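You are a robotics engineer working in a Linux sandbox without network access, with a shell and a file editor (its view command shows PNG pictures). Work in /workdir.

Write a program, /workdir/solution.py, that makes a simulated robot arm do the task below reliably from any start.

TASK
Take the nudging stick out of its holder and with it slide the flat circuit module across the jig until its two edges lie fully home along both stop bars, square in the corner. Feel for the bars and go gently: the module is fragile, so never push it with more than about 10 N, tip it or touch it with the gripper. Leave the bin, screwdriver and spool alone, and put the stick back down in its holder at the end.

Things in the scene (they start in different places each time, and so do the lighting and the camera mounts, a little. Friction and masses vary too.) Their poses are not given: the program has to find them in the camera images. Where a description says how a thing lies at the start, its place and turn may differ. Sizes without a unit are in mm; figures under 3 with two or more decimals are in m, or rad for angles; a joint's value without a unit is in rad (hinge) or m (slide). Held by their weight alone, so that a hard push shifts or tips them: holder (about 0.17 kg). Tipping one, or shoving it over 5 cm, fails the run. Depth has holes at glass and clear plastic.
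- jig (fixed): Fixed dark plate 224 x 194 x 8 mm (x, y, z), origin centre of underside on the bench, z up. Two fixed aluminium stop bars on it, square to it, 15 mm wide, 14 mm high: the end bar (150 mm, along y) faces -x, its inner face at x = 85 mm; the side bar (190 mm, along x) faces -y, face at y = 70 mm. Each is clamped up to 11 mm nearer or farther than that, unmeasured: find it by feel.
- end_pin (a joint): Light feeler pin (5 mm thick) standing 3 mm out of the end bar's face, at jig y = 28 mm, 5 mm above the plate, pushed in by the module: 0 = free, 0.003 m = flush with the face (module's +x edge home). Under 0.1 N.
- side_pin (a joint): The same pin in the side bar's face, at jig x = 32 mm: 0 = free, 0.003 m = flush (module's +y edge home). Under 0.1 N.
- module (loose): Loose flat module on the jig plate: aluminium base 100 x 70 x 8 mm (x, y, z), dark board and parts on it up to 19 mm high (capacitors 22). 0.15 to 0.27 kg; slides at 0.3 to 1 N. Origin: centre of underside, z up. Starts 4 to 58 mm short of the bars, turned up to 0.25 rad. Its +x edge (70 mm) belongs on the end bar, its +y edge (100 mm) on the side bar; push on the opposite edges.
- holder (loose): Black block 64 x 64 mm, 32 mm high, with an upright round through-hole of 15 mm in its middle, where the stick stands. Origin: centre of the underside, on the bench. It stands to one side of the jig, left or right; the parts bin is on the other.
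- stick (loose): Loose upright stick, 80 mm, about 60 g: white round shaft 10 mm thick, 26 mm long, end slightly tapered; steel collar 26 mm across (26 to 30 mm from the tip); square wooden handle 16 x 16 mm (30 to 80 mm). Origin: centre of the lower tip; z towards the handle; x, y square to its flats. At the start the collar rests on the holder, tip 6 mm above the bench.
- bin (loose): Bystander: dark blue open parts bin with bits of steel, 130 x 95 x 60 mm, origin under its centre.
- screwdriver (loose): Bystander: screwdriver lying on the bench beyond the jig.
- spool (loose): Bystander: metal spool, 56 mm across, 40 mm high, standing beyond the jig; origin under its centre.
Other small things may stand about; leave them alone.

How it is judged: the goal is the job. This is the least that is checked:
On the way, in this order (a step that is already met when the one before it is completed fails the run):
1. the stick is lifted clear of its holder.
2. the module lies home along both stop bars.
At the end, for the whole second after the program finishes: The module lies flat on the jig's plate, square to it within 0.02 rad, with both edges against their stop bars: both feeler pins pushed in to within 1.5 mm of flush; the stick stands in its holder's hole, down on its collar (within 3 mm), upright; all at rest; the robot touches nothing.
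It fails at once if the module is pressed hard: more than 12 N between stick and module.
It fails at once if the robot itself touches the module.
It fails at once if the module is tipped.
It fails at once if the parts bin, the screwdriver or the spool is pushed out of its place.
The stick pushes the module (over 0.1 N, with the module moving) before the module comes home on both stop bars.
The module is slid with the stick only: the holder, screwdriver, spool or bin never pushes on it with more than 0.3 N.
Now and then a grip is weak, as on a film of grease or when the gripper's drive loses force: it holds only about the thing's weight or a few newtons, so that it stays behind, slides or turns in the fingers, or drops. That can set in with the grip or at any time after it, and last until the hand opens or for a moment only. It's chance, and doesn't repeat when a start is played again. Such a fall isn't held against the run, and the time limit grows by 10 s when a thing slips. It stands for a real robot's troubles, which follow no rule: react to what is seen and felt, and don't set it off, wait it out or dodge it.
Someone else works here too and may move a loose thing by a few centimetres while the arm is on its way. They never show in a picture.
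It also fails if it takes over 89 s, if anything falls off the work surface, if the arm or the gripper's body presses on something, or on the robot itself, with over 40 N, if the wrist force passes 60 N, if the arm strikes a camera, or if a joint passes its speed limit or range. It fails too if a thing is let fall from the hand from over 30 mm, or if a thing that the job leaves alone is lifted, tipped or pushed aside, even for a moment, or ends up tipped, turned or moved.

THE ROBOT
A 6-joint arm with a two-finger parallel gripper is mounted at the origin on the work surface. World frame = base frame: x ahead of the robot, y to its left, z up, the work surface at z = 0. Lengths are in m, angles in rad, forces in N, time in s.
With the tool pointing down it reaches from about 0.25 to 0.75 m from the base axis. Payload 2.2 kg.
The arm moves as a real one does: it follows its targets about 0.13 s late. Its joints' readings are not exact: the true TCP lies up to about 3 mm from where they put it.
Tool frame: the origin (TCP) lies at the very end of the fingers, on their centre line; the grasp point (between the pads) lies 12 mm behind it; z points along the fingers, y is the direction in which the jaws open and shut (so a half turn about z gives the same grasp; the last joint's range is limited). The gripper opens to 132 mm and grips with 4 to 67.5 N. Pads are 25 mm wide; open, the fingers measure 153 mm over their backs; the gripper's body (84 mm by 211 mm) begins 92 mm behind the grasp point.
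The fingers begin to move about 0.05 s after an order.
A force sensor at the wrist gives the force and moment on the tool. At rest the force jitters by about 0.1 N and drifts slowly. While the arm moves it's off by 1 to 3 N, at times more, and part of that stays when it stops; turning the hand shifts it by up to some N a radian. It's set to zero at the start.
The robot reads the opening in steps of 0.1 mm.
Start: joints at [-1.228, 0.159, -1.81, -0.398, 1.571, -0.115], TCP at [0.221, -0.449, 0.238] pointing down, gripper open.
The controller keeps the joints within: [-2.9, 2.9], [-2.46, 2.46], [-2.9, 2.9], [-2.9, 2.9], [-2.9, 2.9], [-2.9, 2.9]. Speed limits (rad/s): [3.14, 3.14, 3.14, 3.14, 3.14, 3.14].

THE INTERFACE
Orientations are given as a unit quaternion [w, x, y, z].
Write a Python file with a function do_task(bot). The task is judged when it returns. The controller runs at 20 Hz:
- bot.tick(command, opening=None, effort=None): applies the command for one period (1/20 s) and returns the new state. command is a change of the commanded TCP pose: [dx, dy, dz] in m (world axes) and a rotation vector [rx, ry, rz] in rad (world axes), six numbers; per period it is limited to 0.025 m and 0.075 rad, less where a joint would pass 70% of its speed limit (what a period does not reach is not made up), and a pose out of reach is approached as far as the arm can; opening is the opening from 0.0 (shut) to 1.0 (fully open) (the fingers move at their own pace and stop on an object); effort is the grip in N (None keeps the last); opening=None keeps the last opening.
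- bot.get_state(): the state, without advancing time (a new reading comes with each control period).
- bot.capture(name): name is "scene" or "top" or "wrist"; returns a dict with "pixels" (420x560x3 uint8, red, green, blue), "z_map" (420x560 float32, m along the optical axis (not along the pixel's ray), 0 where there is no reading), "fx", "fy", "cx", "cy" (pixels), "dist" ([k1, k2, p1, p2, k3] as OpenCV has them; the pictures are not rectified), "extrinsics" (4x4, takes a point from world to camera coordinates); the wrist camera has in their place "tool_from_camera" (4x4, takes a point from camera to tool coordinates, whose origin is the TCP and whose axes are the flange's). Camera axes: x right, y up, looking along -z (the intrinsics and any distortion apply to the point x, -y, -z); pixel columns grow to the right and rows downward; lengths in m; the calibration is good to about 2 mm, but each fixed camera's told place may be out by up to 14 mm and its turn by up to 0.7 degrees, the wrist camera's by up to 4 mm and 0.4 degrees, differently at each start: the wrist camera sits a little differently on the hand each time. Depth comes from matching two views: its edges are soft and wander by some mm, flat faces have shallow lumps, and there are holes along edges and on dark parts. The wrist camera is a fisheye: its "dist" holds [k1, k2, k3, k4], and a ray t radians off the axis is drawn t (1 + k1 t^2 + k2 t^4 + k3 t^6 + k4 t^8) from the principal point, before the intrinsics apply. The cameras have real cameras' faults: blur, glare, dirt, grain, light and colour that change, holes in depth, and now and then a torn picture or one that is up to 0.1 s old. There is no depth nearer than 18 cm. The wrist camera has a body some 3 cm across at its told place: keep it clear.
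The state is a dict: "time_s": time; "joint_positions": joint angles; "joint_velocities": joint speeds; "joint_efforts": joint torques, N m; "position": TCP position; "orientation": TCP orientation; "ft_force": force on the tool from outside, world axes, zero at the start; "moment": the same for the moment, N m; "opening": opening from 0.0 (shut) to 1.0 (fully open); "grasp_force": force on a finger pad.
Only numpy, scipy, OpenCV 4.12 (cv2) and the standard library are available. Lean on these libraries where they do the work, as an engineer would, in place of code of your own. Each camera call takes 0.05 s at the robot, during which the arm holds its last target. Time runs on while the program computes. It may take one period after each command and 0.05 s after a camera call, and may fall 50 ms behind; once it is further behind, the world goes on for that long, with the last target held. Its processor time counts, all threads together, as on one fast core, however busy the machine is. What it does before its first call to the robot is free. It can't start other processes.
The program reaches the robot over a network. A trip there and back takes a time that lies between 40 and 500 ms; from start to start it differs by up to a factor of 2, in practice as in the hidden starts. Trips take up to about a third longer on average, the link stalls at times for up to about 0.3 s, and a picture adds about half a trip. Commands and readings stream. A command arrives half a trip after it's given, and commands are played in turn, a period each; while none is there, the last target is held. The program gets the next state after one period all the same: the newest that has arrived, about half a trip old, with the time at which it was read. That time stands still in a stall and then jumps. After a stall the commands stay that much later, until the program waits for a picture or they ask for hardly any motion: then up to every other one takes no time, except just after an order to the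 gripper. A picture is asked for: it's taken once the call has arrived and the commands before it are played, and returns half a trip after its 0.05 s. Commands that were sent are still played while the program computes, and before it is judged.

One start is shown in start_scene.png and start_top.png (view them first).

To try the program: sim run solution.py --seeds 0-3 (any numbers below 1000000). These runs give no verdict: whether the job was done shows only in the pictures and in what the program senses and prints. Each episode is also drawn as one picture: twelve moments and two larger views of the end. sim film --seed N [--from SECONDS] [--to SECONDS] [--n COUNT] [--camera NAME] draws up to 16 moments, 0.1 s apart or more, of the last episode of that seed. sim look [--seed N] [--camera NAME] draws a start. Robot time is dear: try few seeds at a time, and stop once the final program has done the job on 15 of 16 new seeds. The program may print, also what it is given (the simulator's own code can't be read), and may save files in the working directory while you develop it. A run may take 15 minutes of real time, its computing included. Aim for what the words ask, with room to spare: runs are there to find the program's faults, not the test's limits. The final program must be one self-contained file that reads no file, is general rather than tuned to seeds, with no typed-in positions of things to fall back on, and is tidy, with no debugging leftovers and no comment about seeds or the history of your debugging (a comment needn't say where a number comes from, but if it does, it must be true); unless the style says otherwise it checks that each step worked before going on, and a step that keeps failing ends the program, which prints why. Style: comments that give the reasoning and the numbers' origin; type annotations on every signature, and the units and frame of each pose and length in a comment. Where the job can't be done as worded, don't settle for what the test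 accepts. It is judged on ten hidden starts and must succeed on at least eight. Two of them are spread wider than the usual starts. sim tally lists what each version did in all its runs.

```bash
cd /workdir; ls -la; sim --help; nproc; python3 -V
```

View /workdir/start_scene.png

View /workdir/start_top.png

```text
total 472
drwxr-xr-x  3 agent agent   4096 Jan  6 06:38 .
drwxr-xr-x 23 root  root    4096 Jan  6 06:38 ..
drwxr-xr-x  2 agent agent   4096 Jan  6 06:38 pics
-rw-r--r--  1 agent agent 205077 Jan  1  1970 start_scene.png
-rw-r--r--  1 agent agent 259305 Jan  1  1970 start_top.png
usage: sim [-h] {run,look,film,tally} ...

positional arguments:
  {run,look,film,tally}

options:
  -h, --help            show this help message and exit
4
Python 3.13.15
```

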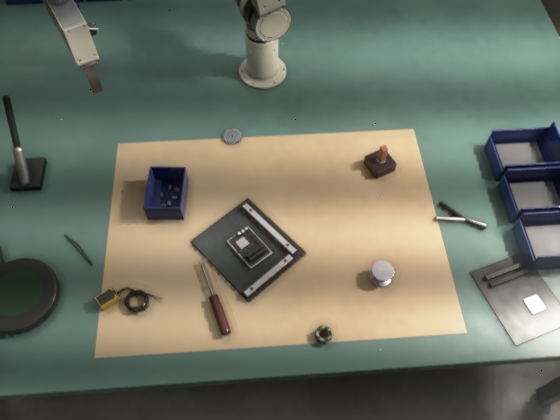

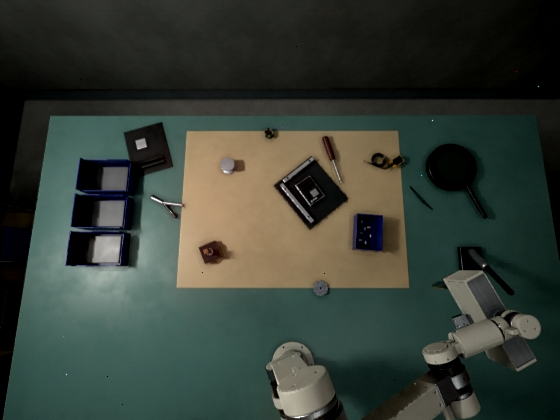

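```bash
cd /workdir; for c in run look film tally; do sim $c --help; done; ls pics; for s in 0 1 2 3 4 5; do sim look --seed $s; done; ls pics; python3 -c "import matplotlib; print('mpl')"; python3 -c "import scipy,cv2;print(scipy.__version__)"
```

```text
usage: sim run [-h] [--seeds SEEDS] [--film] program

positional arguments:
  program

options:
  -h, --help     show this help message and exit
  --seeds SEEDS
  --film
usage: sim look [-h] [--seed SEED] [--camera CAMERA]

options:
  -h, --help       show this help message and exit
  --seed SEED
  --camera CAMERA
usage: sim film [-h] [--seed SEED] [--from START] [--to STOP] [--n N]
                [--camera CAMERA]

options:
  -h, --help       show this help message and exit
  --seed SEED
  --from START
  --to STOP
  --n N
  --camera CAMERA
usage: sim tally [-h] [program]

positional arguments:
  program

options:
  -h, --help  show this help message and exit
picture: /workdir/pics/look_1.png
picture: /workdir/pics/look_2.png
picture: /workdir/pics/look_3.png
picture: /workdir/pics/look_4.png
picture: /workdir/pics/look_5.png
picture: /workdir/pics/look_6.png
look_1.png
look_2.png
look_3.png
look_4.png
look_5.png
look_6.png
1.16.1
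Traceback (most recent call last):
  File "<string>", line 1, in <module>
    import matplotlib; print('mpl')
    ^^^^^^^^^^^^^^^^^
ModuleNotFoundError: No module named 'matplotlib'
```

```bash
cd /workdir; python3 -c "
import cv2,numpy as np
im=[cv2.imread(f'pics/look_{i}.png') for i in range(1,7)]
print(im[0].shape)
cv2.imwrite('m.png',np.vstack([np.hstack(im[:3]),np.hstack(im[3:])]))"
```

View /workdir/m.png

```text
(420, 560, 3)
```

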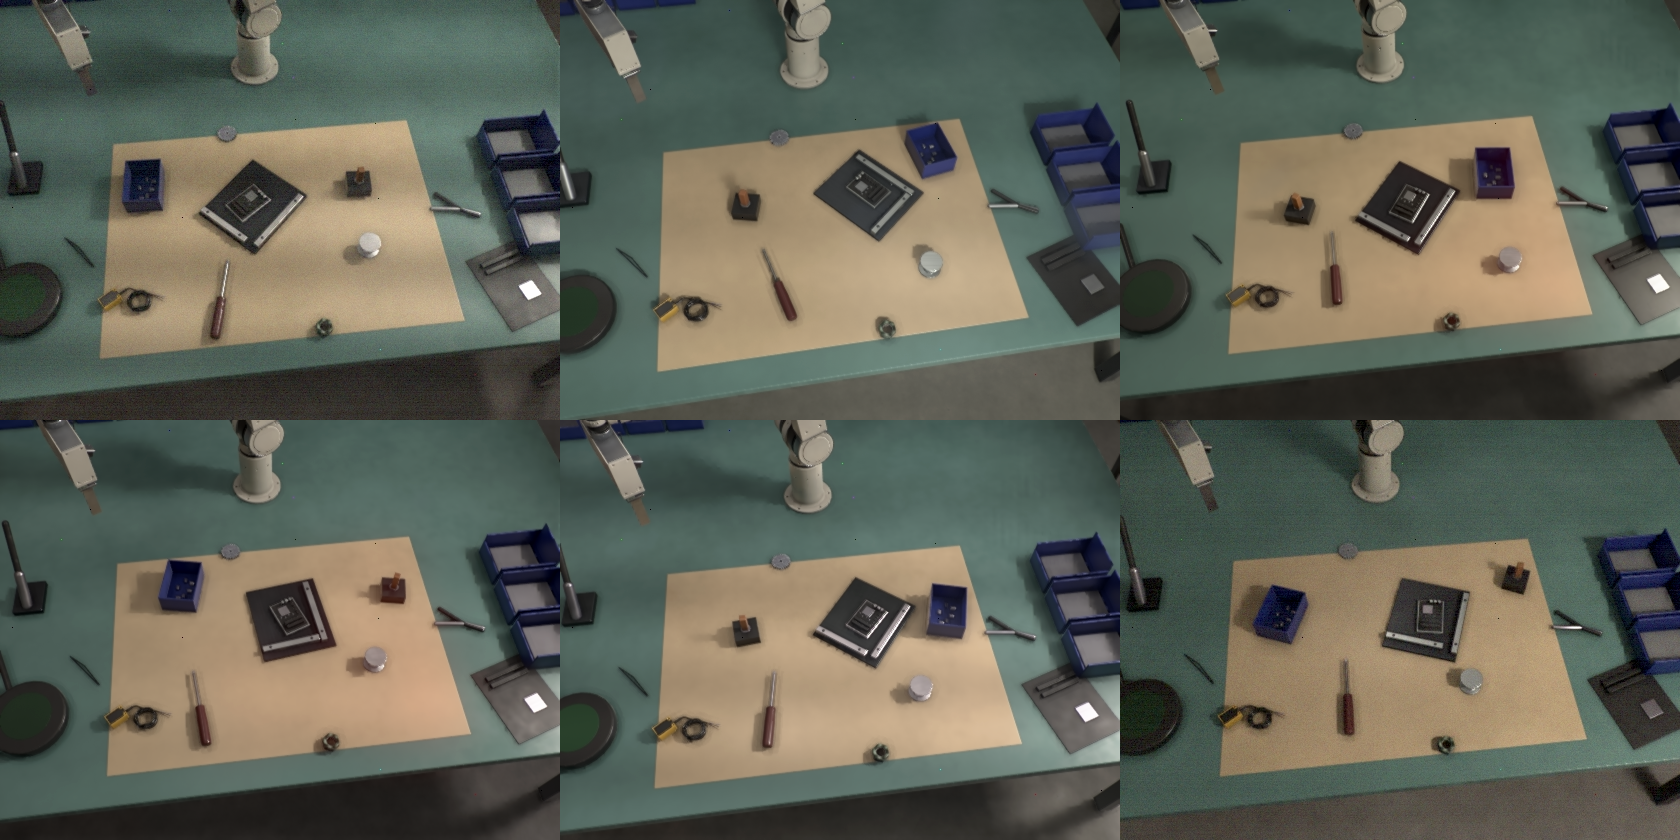

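```bash
cd /workdir; mkdir -p d; cat > probe0.py <<'E'
import numpy as np, pickle, time
from scipy.spatial.transform import Rotation as R
def do_task(bot):
    s=bot.get_state(); print(s)
    out={}
    for n in ['scene','top','wrist']:
        c=bot.capture(n); out[n]=c
        print(n,bot.get_state()['time_s'],{k:v for k,v in c.items() if k not in('pixels','z_map')})
    s=bot.get_state()
    p=np.array(s['position']);q=s['orientation'];Rc=R.from_quat([*q[1:],q[0]])
    print(Rc.as_matrix())
    out['s']=s
    log=[]
    def go(pt,Rt,n):
        nonlocal p,Rc
        d=np.array(pt)-p; r=(Rt*Rc.inv()).as_rotvec()
        u=np.linspace(0,1,n+1);u=u*u*(3-2*u)
        for w in np.diff(u): log.append(bot.tick([*(d*w),*(r*w)]))
        for i in range(15): log.append(bot.tick([0]*6))
        p=np.array(pt);Rc=Rt
        s=log[-1];print(s['time_s'],np.round(s['position']-p,4),np.round(s['joint_positions'],2),np.round(s['ft_force'],2))
    Rd=R.from_euler('x',np.pi)
    M=Rc.as_matrix(); yaw=np.arctan2(M[1,0],M[0,0]);print('yaw',yaw)
    y0=np.round(yaw/(np.pi/2))*np.pi/2
    out['w']=[]
    for pt,y in [([.45,0,.25],yaw+1.2),([.45,0,.12],yaw+1.2),([.45,0.25,.15],yaw+1.2),([.45,-0.25,.15],yaw+1.2)]:
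        go(pt,R.from_euler('z',y)*Rd,45)
        c=bot.capture('wrist');out['w'].append((c,bot.get_state()))
    out['log']=log
    pickle.dump(out,open(f'd/p0_{int(time.time())}.pkl','wb'))
E
time sim run probe0.py --seeds 0; ls d
```

```text
seed 0: ran (14.22 s)
  peaks (forces smoothed over 0.04 s; joint_speed as a share of its limit): {'wrist_N': 1.17, 'joint_speed': 0.26}
  printed:
    {'time_s': 0.0, 'joint_positions': array([-1.22760353,  0.15946088, -1.8105934 , -0.39712425,  1.57080345,
           -0.11460972]), 'joint_velocities': array([ 5.60533150e-04, -1.52984094e-04, -1.61584067e-03, -8.41935464e-04,
           -6.30187812e-04,  4.17913756e-05]), 'joint_efforts': array([ 2.11396090e-02, -2.29512453e+01,  1.64125698e+01, -3.01782860e+00,
           -1.06845835e-02,  1.02857011e-02]), 'position': array([ 0.22081064, -0.44806623,  0.23761907]), 'orientation': array([-6.66216049e-04,  8.49110218e-01, -5.28214635e-01, -8.33272114e-04]), 'ft_force': array([0., 0., 0.]), 'moment': array([-6.95759957e-05, -9.78956488e-04,  5.92180961e-04]), 'grasp_force': 0.0, 'opening': 0.9996222423692959}
    scene 0.1 {'fx': 539.5833333333334, 'fy': 539.5833333333334, 'cx': 279.5, 'cy': 209.5, 'dist': array([0., 0., 0., 0., 0.]), 'extrinsics': array([[ 0.11168592,  0.9936989 ,  0.00942081, -0.08765435],
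           [-0.85111581,  0.09075828,  0.51707332,  0.43047048],
           [ 0.51296017, -0.06576801,  0.85588926, -1.7192029 ],
           [ 0.        ,  0.        ,  0.        ,  1.        ]])}
    top 0.225 {'fx': 304.7566666666667, 'fy': 304.7566666666667, 'cx': 287.935, 'cy': 209.08583333333334, 'dist': array([0., 0., 0., 0., 0.]), 'extrinsics': array([[-0.03132798, -0.99950517, -0.00282294,  0.02400972],
           [ 0.97835243, -0.03124276,  0.20457372, -0.55590397],
           [-0.20456069,  0.00364705,  0.97884709, -1.07144616],
           [ 0.        ,  0.        ,  0.        ,  1.        ]])}
    wrist 0.3583 {'fx': 215.852, 'fy': 215.845, 'cx': 279.1535, 'cy': 218.145, 'dist': array([-2.257e-02,  2.700e-03, -1.720e-03, -2.000e-05]), 'tool_from_camera': array([[-1.50083828e-03,  9.70469211e-01,  2.41220350e-01,
             7.68121505e-02],
           [ 9.99998777e-01,  1.35058739e-03,  7.88212792e-04,
            -1.55357855e-02],
           [ 4.39147082e-04,  2.41221239e-01, -9.70470052e-01,
            -1.97787421e-01],
           [ 0.00000000e+00,  0.00000000e+00,  0.00000000e+00,
             1.00000000e+00]])}
    [[ 4.41963653e-01 -8.97032678e-01 -7.10434764e-04]
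     [-8.97030460e-01 -4.41964153e-01  2.01015099e-03]
     [-2.11715782e-03 -2.51132050e-04 -9.99997727e-01]]
    yaw -1.1130086730933129
    3.3583 [ 0.0001 -0.0004  0.0009] [-0.13  0.01 -1.93 -0.37  1.57 -0.22] [-0.93 -0.41 -0.2 ]
    6.4917 [ 0.0003 -0.0003  0.0009] [-0.13  0.25 -2.2  -0.88  1.57 -0.22] [-0.78 -0.16 -0.2 ]
    9.6167 [ 0.     -0.0005  0.0008] [ 0.4   0.32 -1.94 -0.69  1.57  0.31] [-1.19 -0.63 -0.05]
    12.7667 [ 0.0002 -0.0004  0.0009] [-0.62  0.32 -1.94 -0.69  1.57 -0.71] [-0.92 -0.17 -0.04]
seed 0 drawn, picture: /workdir/pics/film_1_0.png
1 run
p0_1799217594.pkl

real	0m24.056s
user	0m0.046s
sys	0m0.015s
```

```bash
cd /workdir; cat > v0.py <<'E'
import pickle,glob,cv2,numpy as np
o=pickle.load(open(sorted(glob.glob('d/p0*'))[-1],'rb'))
cs=[o['scene'],o['top']]+[c for c,s in o['w']]
def dv(z):
    m=z>0;lo,hi=np.percentile(z[m],[2,80]);i=cv2.applyColorMap(np.clip((z-lo)/(hi-lo)*255,0,255).astype('u1'),cv2.COLORMAP_JET);i[~m]=0;return i
a=[c['pixels'][...,::-1] for c in cs];b=[dv(c['z_map']) for c in cs]
cv2.imwrite('m.png',np.vstack([np.hstack(a[:3]),np.hstack(b[:3]),np.hstack(a[3:]),np.hstack(b[3:])]))
for s in o['log'][:62]:print(round(s['time_s'],3),np.round(s['position'],4),np.round(s['ft_force'],2),np.round(s['moment'],3))
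E
python3 v0.py
```

View /workdir/m.png

View /workdir/pics/film_1_0.png

```text
0.408 [ 0.2208 -0.4481  0.2376] [-0.22 -0.09  0.01] [-0.01  -0.011  0.015]
0.458 [ 0.2209 -0.4482  0.2378] [-0.08 -0.14  0.19] [-0.01   0.008 -0.004]
0.508 [ 0.2209 -0.4484  0.238 ] [ 0.02 -0.26 -0.24] [-0.034 -0.015  0.003]
0.558 [ 0.2209 -0.4484  0.2385] [-0.35 -0.06 -0.43] [-0.031 -0.001 -0.017]
0.608 [ 0.2214 -0.4481  0.2398] [-0.54 -0.19 -0.32] [-0.007  0.03   0.006]
0.658 [ 0.2226 -0.4468  0.2413] [-0.54 -0.78  0.72] [-0.079  0.029  0.003]
0.708 [ 0.2244 -0.4432  0.2414] [-1.23 -1.1   0.51] [-0.066  0.052  0.003]
0.758 [ 0.2267 -0.4378  0.2408] [-1.62 -1.22  0.41] [-0.05   0.042 -0.008]
0.808 [ 0.2297 -0.4313  0.2403] [-1.14 -0.77 -0.33] [-0.044  0.041  0.003]
0.858 [ 0.2333 -0.424   0.24  ] [ 0.02 -1.57 -0.23] [-0.047  0.046  0.002]
0.908 [ 0.2375 -0.4159  0.24  ] [-0.54 -0.84 -0.85] [-0.042  0.017 -0.007]
0.958 [ 0.2421 -0.407   0.2401] [-1.1  -0.85 -0.33] [-0.022  0.02  -0.003]
1.008 [ 0.2471 -0.3974  0.2404] [ 0.08 -0.02 -0.52] [-0.035  0.028  0.007]
1.058 [ 0.2524 -0.3872  0.2407] [-0.6   0.27 -0.11] [-0.025  0.038 -0.006]
1.108 [ 0.258  -0.3763  0.2411] [-0.27  0.15 -0.39] [-0.018  0.027  0.013]
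1.158 [ 0.264  -0.3648  0.2415] [-0.17 -0.18 -0.11] [-0.026  0.031 -0.008]
1.208 [ 0.2703 -0.3528  0.242 ] [ 0.3   0.64 -0.51] [-0.026  0.028  0.004]
1.258 [ 0.277  -0.3404  0.2425] [-0.89 -0.14 -0.12] [-0.015  0.025 -0.014]
1.308 [ 0.284  -0.3275  0.2432] [-1.97  0.31 -0.6 ] [-0.     0.038 -0.001]
1.358 [ 0.2913 -0.3144  0.2439] [-0.64  1.44 -1.02] [-0.004  0.029  0.015]
1.408 [ 0.2987 -0.3008  0.2447] [-0.63  0.74 -0.39] [-0.007  0.015 -0.008]
1.458 [ 0.3061 -0.2865  0.2451] [-0.44 -0.44 -0.79] [-0.011  0.012 -0.007]
1.508 [ 0.3135 -0.272   0.2455] [ 0.19  0.31 -0.56] [0.002 0.028 0.012]
1.558 [ 0.3211 -0.2573  0.2459] [-1.41  0.46  0.09] [0.014 0.025 0.007]
1.608 [ 0.3287 -0.2424  0.2464] [-0.52  1.2   0.57] [-0.009  0.033 -0.001]
1.658 [ 0.3363 -0.2275  0.2469] [-0.23 -0.01  0.47] [0.022 0.028 0.008]
1.708 [ 0.344  -0.2126  0.2473] [ 0.01  0.31 -0.29] [-0.001  0.041  0.004]
1.758 [ 0.3516 -0.1978  0.2478] [-0.86  0.46 -0.96] [ 0.014  0.05  -0.01 ]
1.808 [ 0.3591 -0.183   0.2481] [-0.83  0.41 -0.31] [ 0.001 -0.001  0.004]
1.858 [ 0.366  -0.168   0.2479] [ 0.34 -1.05 -0.58] [ 0.015 -0.003  0.002]
1.908 [ 0.3722 -0.153   0.2477] [-0.02 -0.46 -0.23] [ 0.018  0.001 -0.003]
1.958 [ 0.3784 -0.1384  0.248 ] [-0.23 -0.64 -0.59] [0.046 0.048 0.005]
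2.008 [ 0.3851 -0.1246  0.2488] [-0.44 -0.31  0.  ] [0.041 0.055 0.015]
2.058 [ 0.3919 -0.1114  0.2496] [-0.57  0.08  0.08] [ 0.024  0.042 -0.009]
2.108 [ 0.3986 -0.0986  0.2502] [-0.73  0.33  0.13] [0.038 0.029 0.01 ]
2.158 [ 0.4048 -0.0863  0.2506] [-1.31  0.25 -0.51] [ 0.029  0.024 -0.005]
2.208 [ 0.4107 -0.0746  0.2509] [-2.25  0.02  0.01] [0.049 0.043 0.006]
2.258 [ 0.4164 -0.0635  0.2513] [-0.36  0.48  0.54] [0.048 0.029 0.008]
2.308 [ 0.4216 -0.0531  0.2516] [-0.76  0.83  0.76] [0.038 0.01  0.001]
2.358 [ 0.4265 -0.0435  0.2519] [-1.16  0.41 -0.51] [0.045 0.02  0.013]
2.408 [ 0.431  -0.0347  0.2521] [-0.22  0.13 -0.39] [0.049 0.027 0.024]
2.458 [ 0.435  -0.0267  0.2523] [-0.78  0.25 -0.51] [0.053 0.023 0.016]
2.508 [ 0.4385 -0.0197  0.2525] [-1.31 -0.4  -0.72] [0.037 0.034 0.008]
2.558 [ 0.4416 -0.0137  0.2527] [-0.83  0.25  0.43] [0.049 0.023 0.013]
2.608 [ 0.4442 -0.0087  0.2527] [-0.76  0.03 -0.33] [0.052 0.03  0.011]
2.658 [ 0.4464 -0.005   0.2525] [-0.62  0.29 -0.06] [0.053 0.007 0.004]
2.708 [ 0.4481 -0.0024  0.2522] [-0.79  0.42 -0.48] [0.05  0.005 0.017]
2.758 [ 0.449  -0.001   0.2518] [-0.5   0.42 -0.5 ] [0.037 0.019 0.012]
2.808 [ 0.4495 -0.0005  0.2515] [-0.82 -0.1  -0.23] [0.018 0.044 0.009]
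2.858 [ 4.496e-01 -3.000e-04  2.512e-01] [-1.09 -0.32 -0.08] [0.021 0.035 0.023]
2.908 [ 4.497e-01 -4.000e-04  2.511e-01] [-0.94 -0.59 -0.12] [0.01  0.045 0.002]
2.958 [ 4.498e-01 -4.000e-04  2.510e-01] [-0.92 -0.24 -0.12] [ 0.007  0.045 -0.003]
3.008 [ 4.499e-01 -4.000e-04  2.510e-01] [-0.98 -0.42  0.05] [-0.01   0.031  0.008]
3.058 [ 4.50e-01 -4.00e-04  2.51e-01] [-0.93 -0.43 -0.19] [0.013 0.036 0.017]
3.108 [ 4.50e-01 -4.00e-04  2.51e-01] [-0.73 -0.07 -0.09] [0.005 0.04  0.017]
3.158 [ 4.501e-01 -4.000e-04  2.509e-01] [-0.93 -0.37 -0.43] [0.003 0.045 0.001]
3.208 [ 4.501e-01 -4.000e-04  2.509e-01] [-0.91 -0.39 -0.35] [-0.001  0.03   0.014]
3.258 [ 4.501e-01 -4.000e-04  2.509e-01] [-0.83 -0.26 -0.14] [-0.003  0.022  0.007]
3.308 [ 4.501e-01 -4.000e-04  2.509e-01] [-0.82 -0.39 -0.31] [-0.012  0.034  0.003]
3.358 [ 4.501e-01 -4.000e-04  2.509e-01] [-0.93 -0.41 -0.2 ] [0.008 0.03  0.019]
3.542 [ 4.501e-01 -4.000e-04  2.509e-01] [-0.89 -0.42 -0.13] [0.007 0.026 0.007]
3.592 [ 4.501e-01 -4.000e-04  2.509e-01] [-0.95 -0.26 -0.16] [-0.004  0.036  0.004]
```

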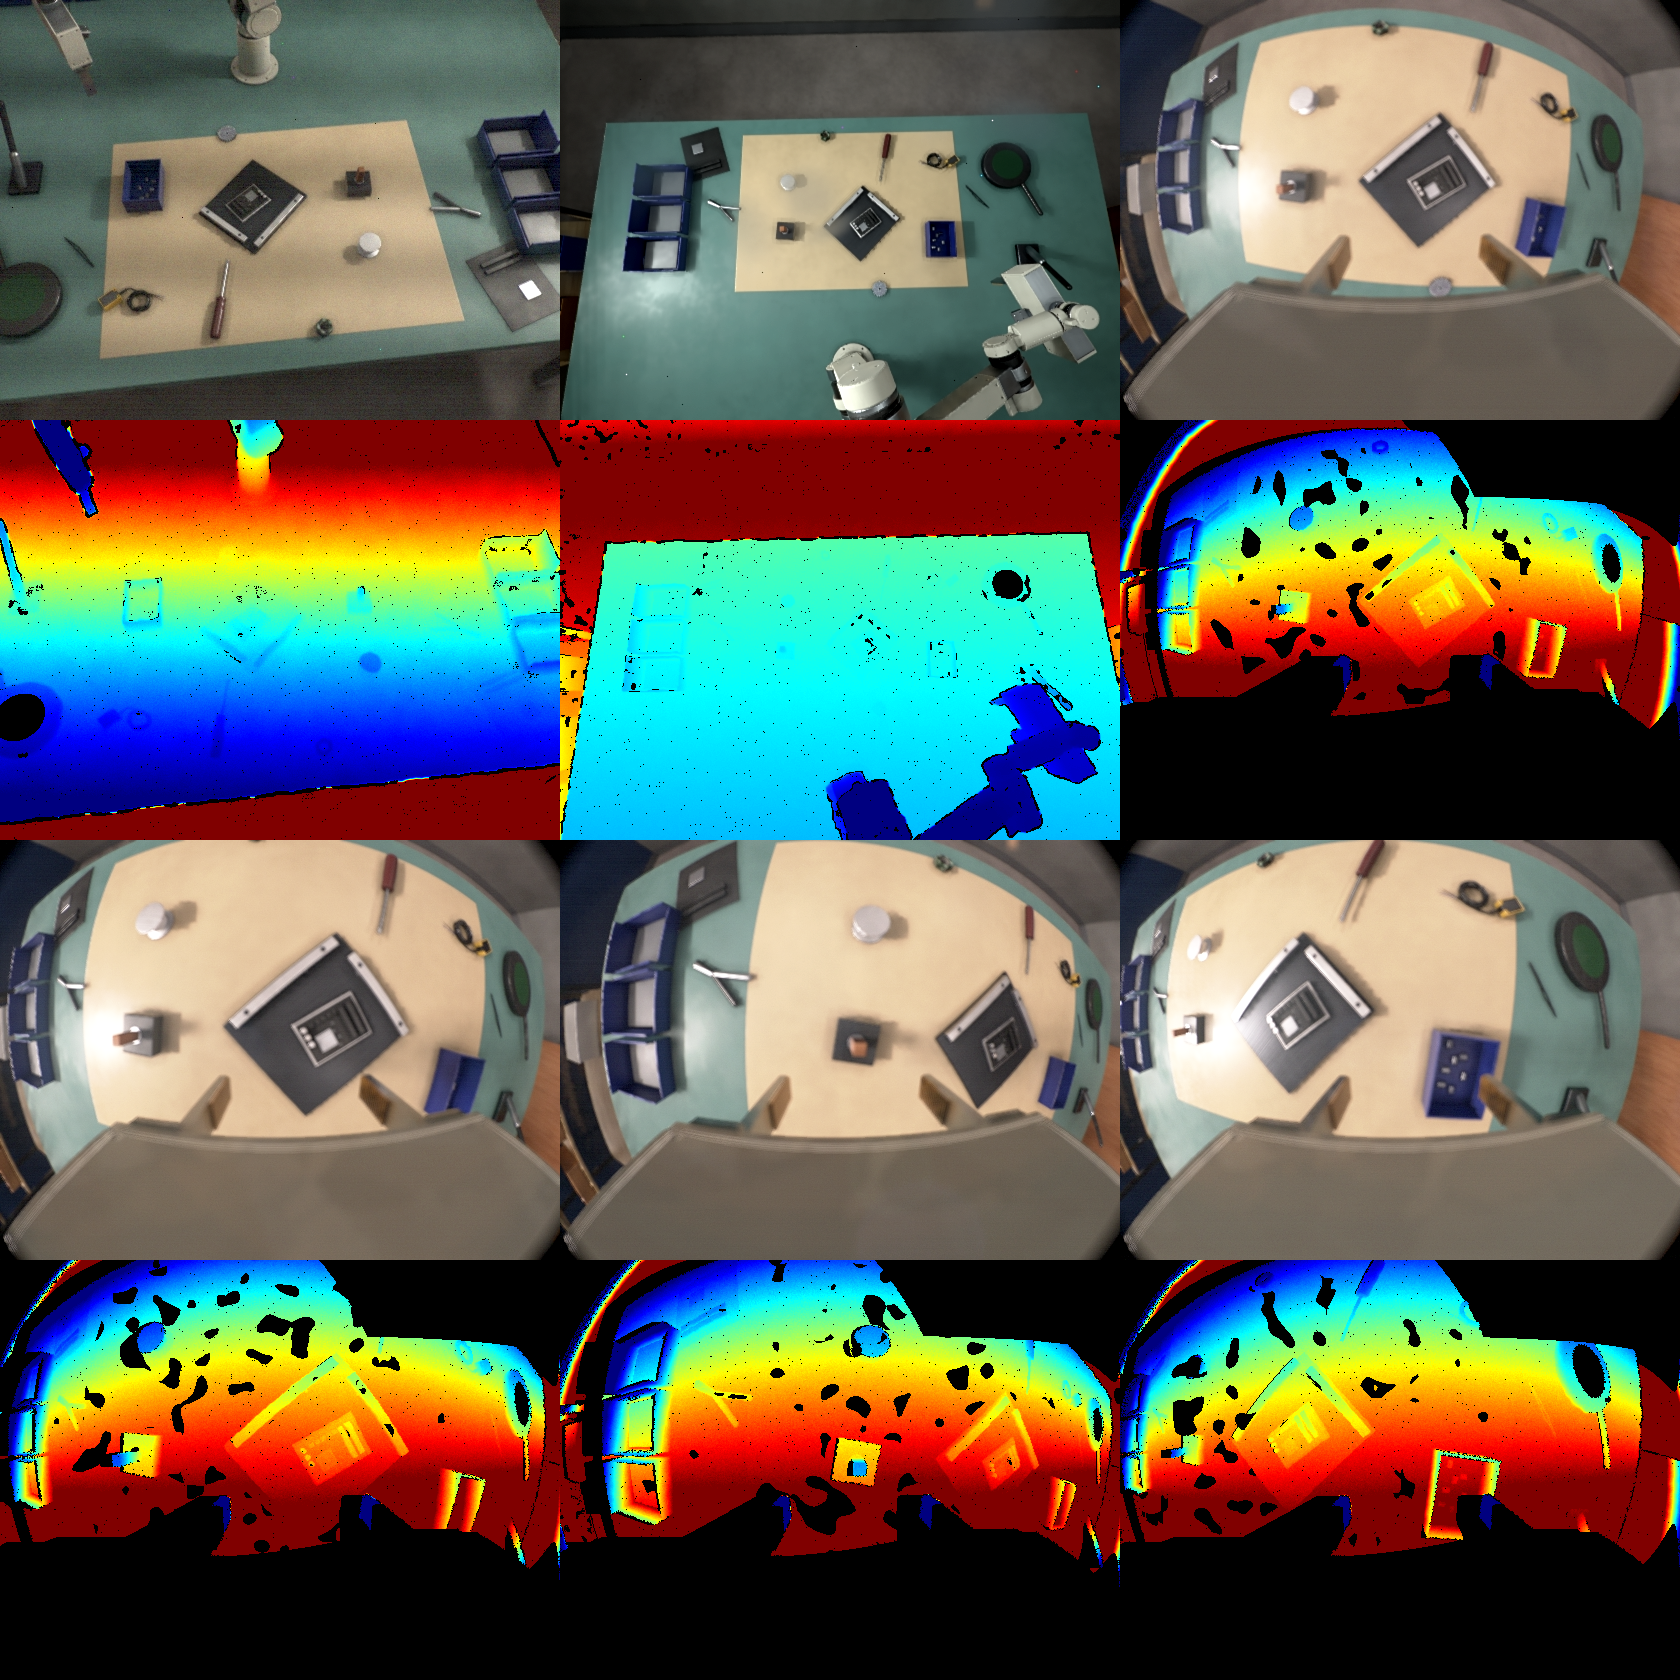

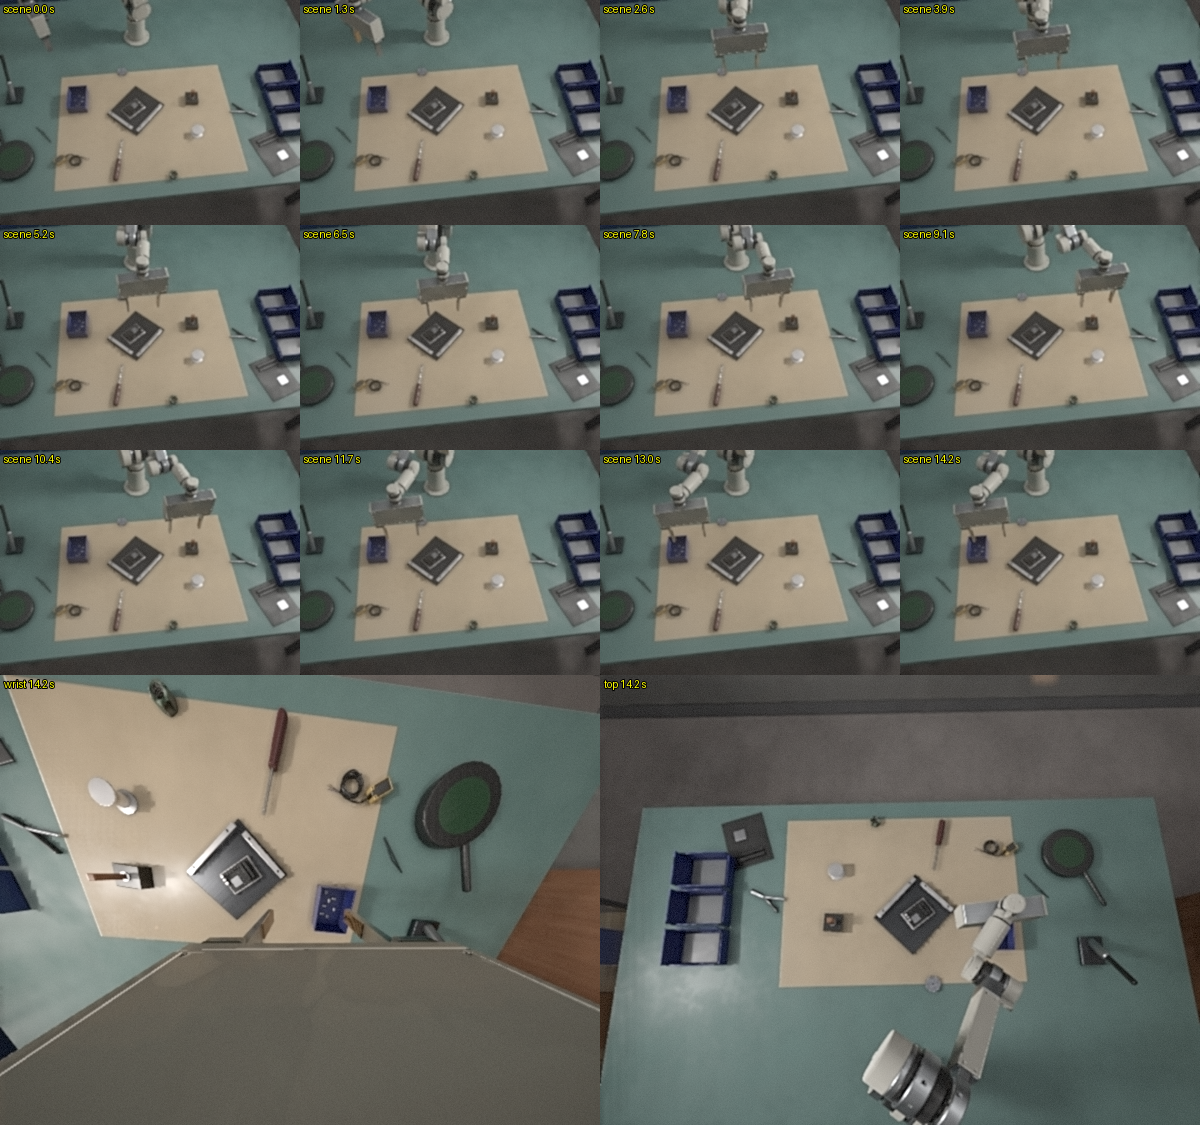

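```bash
cd /workdir; cat > lib0.py <<'E'
import pickle,glob,cv2,numpy as np
from scipy.spatial.transform import Rotation as R
class V:
    def __init__(s,c,st=None):
        s.c=c;s.K=np.array([[c['fx'],0,c['cx']],[0,c['fy'],c['cy']],[0,0,1]]);s.D=np.array(c['dist'],float)
        s.fish='tool_from_camera' in c
        if s.fish:
            T=np.eye(4);q=st['orientation'];T[:3,:3]=R.from_quat([*q[1:],q[0]]).as_matrix();T[:3,3]=st['position'];s.tool=T
            T=T@c['tool_from_camera']
        else:T=np.linalg.inv(c['extrinsics'])
        s.T=T@np.diag([1,-1,-1,1])
        uv=np.stack(np.meshgrid(np.arange(560.),np.arange(420.)),-1).reshape(-1,1,2)
        n=(cv2.fisheye.undistortPoints if s.fish else cv2.undistortPoints)(uv,s.K,s.D).reshape(420,560,2)
        z=c['z_map'];P=np.dstack([n*z[...,None],z]);s.P=P@s.T[:3,:3].T+s.T[:3,3];s.ok=(z>0)&(np.abs(n).max(-1)<3)
    def proj(s,P):
        sh=P.shape[:-1];Q=(P.reshape(-1,3)-s.T[:3,3])@s.T[:3,:3]
        f=cv2.fisheye.projectPoints if s.fish else cv2.projectPoints
        return f(Q.reshape(-1,1,3),np.zeros(3),np.zeros(3),s.K,s.D)[0].reshape(*sh,2)
    def ortho(s,c,h,z,res):
        a=np.arange(-h,h,res);X,Y=np.meshgrid(c[0]+a,c[1]-a);uv=s.proj(np.dstack([X,Y,X*0+z])).astype('f4')
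        col=cv2.remap(s.c['pixels'][...,::-1].copy(),uv,None,cv2.INTER_CUBIC)
        H=cv2.remap(np.where(s.ok,s.P[...,2],np.nan).astype('f4'),uv,None,cv2.INTER_NEAREST)
        return col,H
def hv(H,lo,hi):
    i=cv2.applyColorMap(np.nan_to_num(np.clip((H-lo)/(hi-lo)*255,0,255)).astype('u1'),cv2.COLORMAP_TURBO);i[np.isnan(H)]=0;return i
E
cat > v1.py <<'E'
from lib0 import *
o=pickle.load(open(sorted(glob.glob('d/p0*'))[-1],'rb'))
vs=[V(o['scene']),V(o['top'])]+[V(c,s) for c,s in o['w']]
rows=[]
for c,h,z,hi,idx in [((.53,0),.16,.016,.035,[0,1,2,3]),((.5,.27),.08,.032,.1,[0,1,2,4])]:
    a=[vs[i].ortho(c,h,z,h/220) for i in idx]
    rows+=[np.hstack([x[0][:440,:440] for x in a]),np.hstack([hv(x[1],-.01,hi)[:440,:440] for x in a])]
cv2.imwrite('m.png',np.vstack(rows))
E
python3 v1.py
```

View /workdir/m.png

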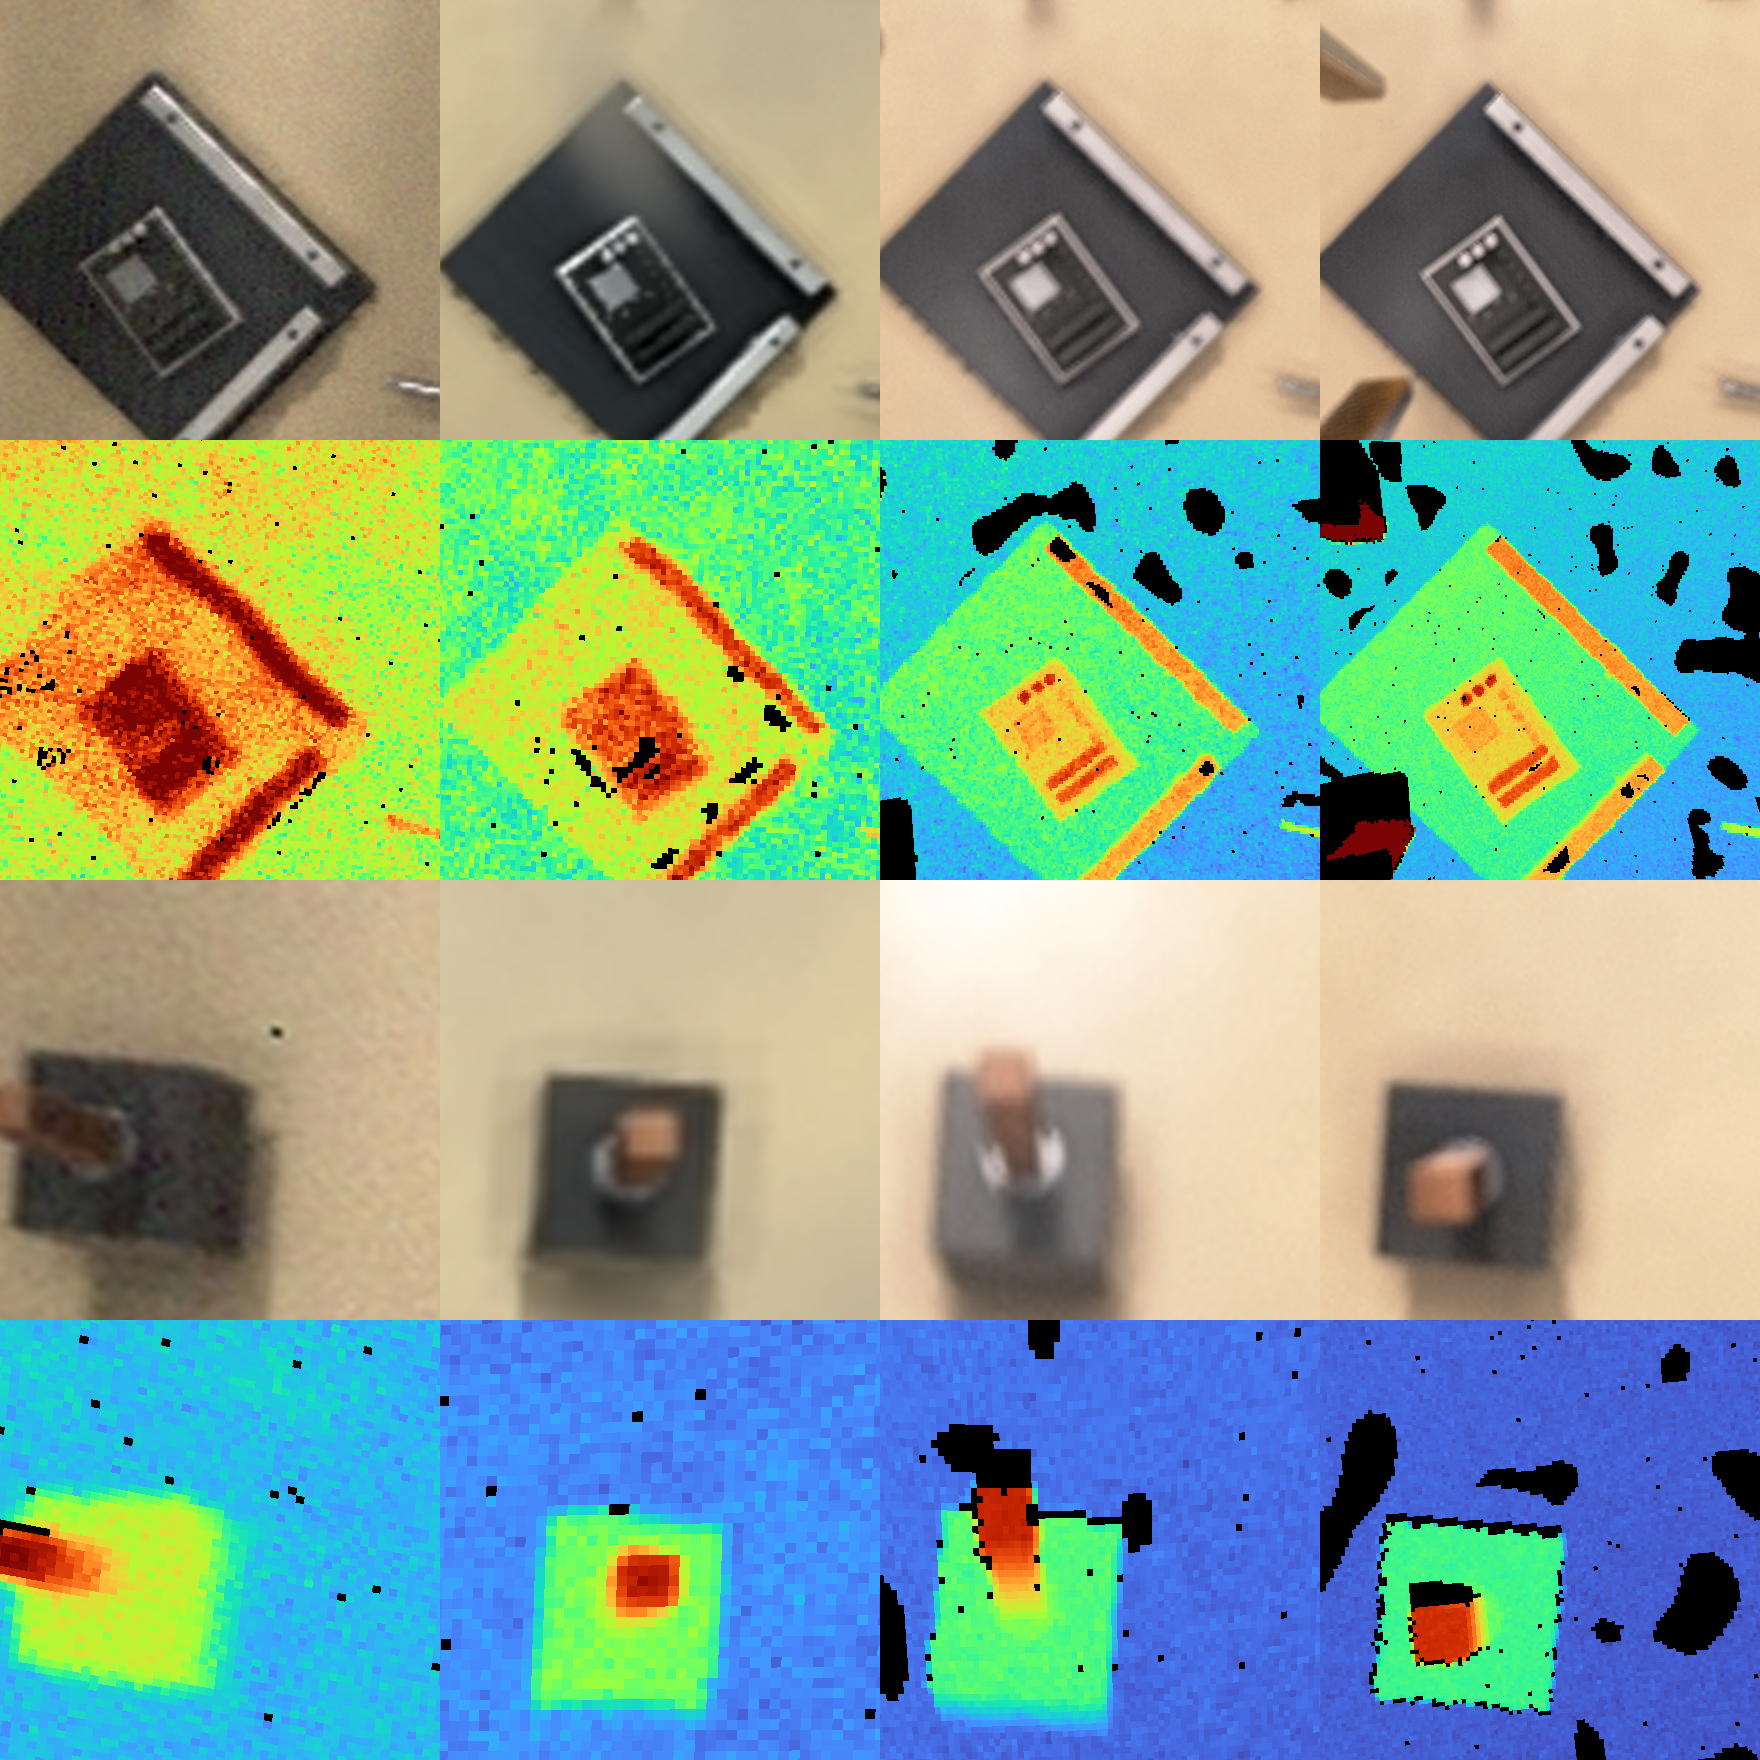

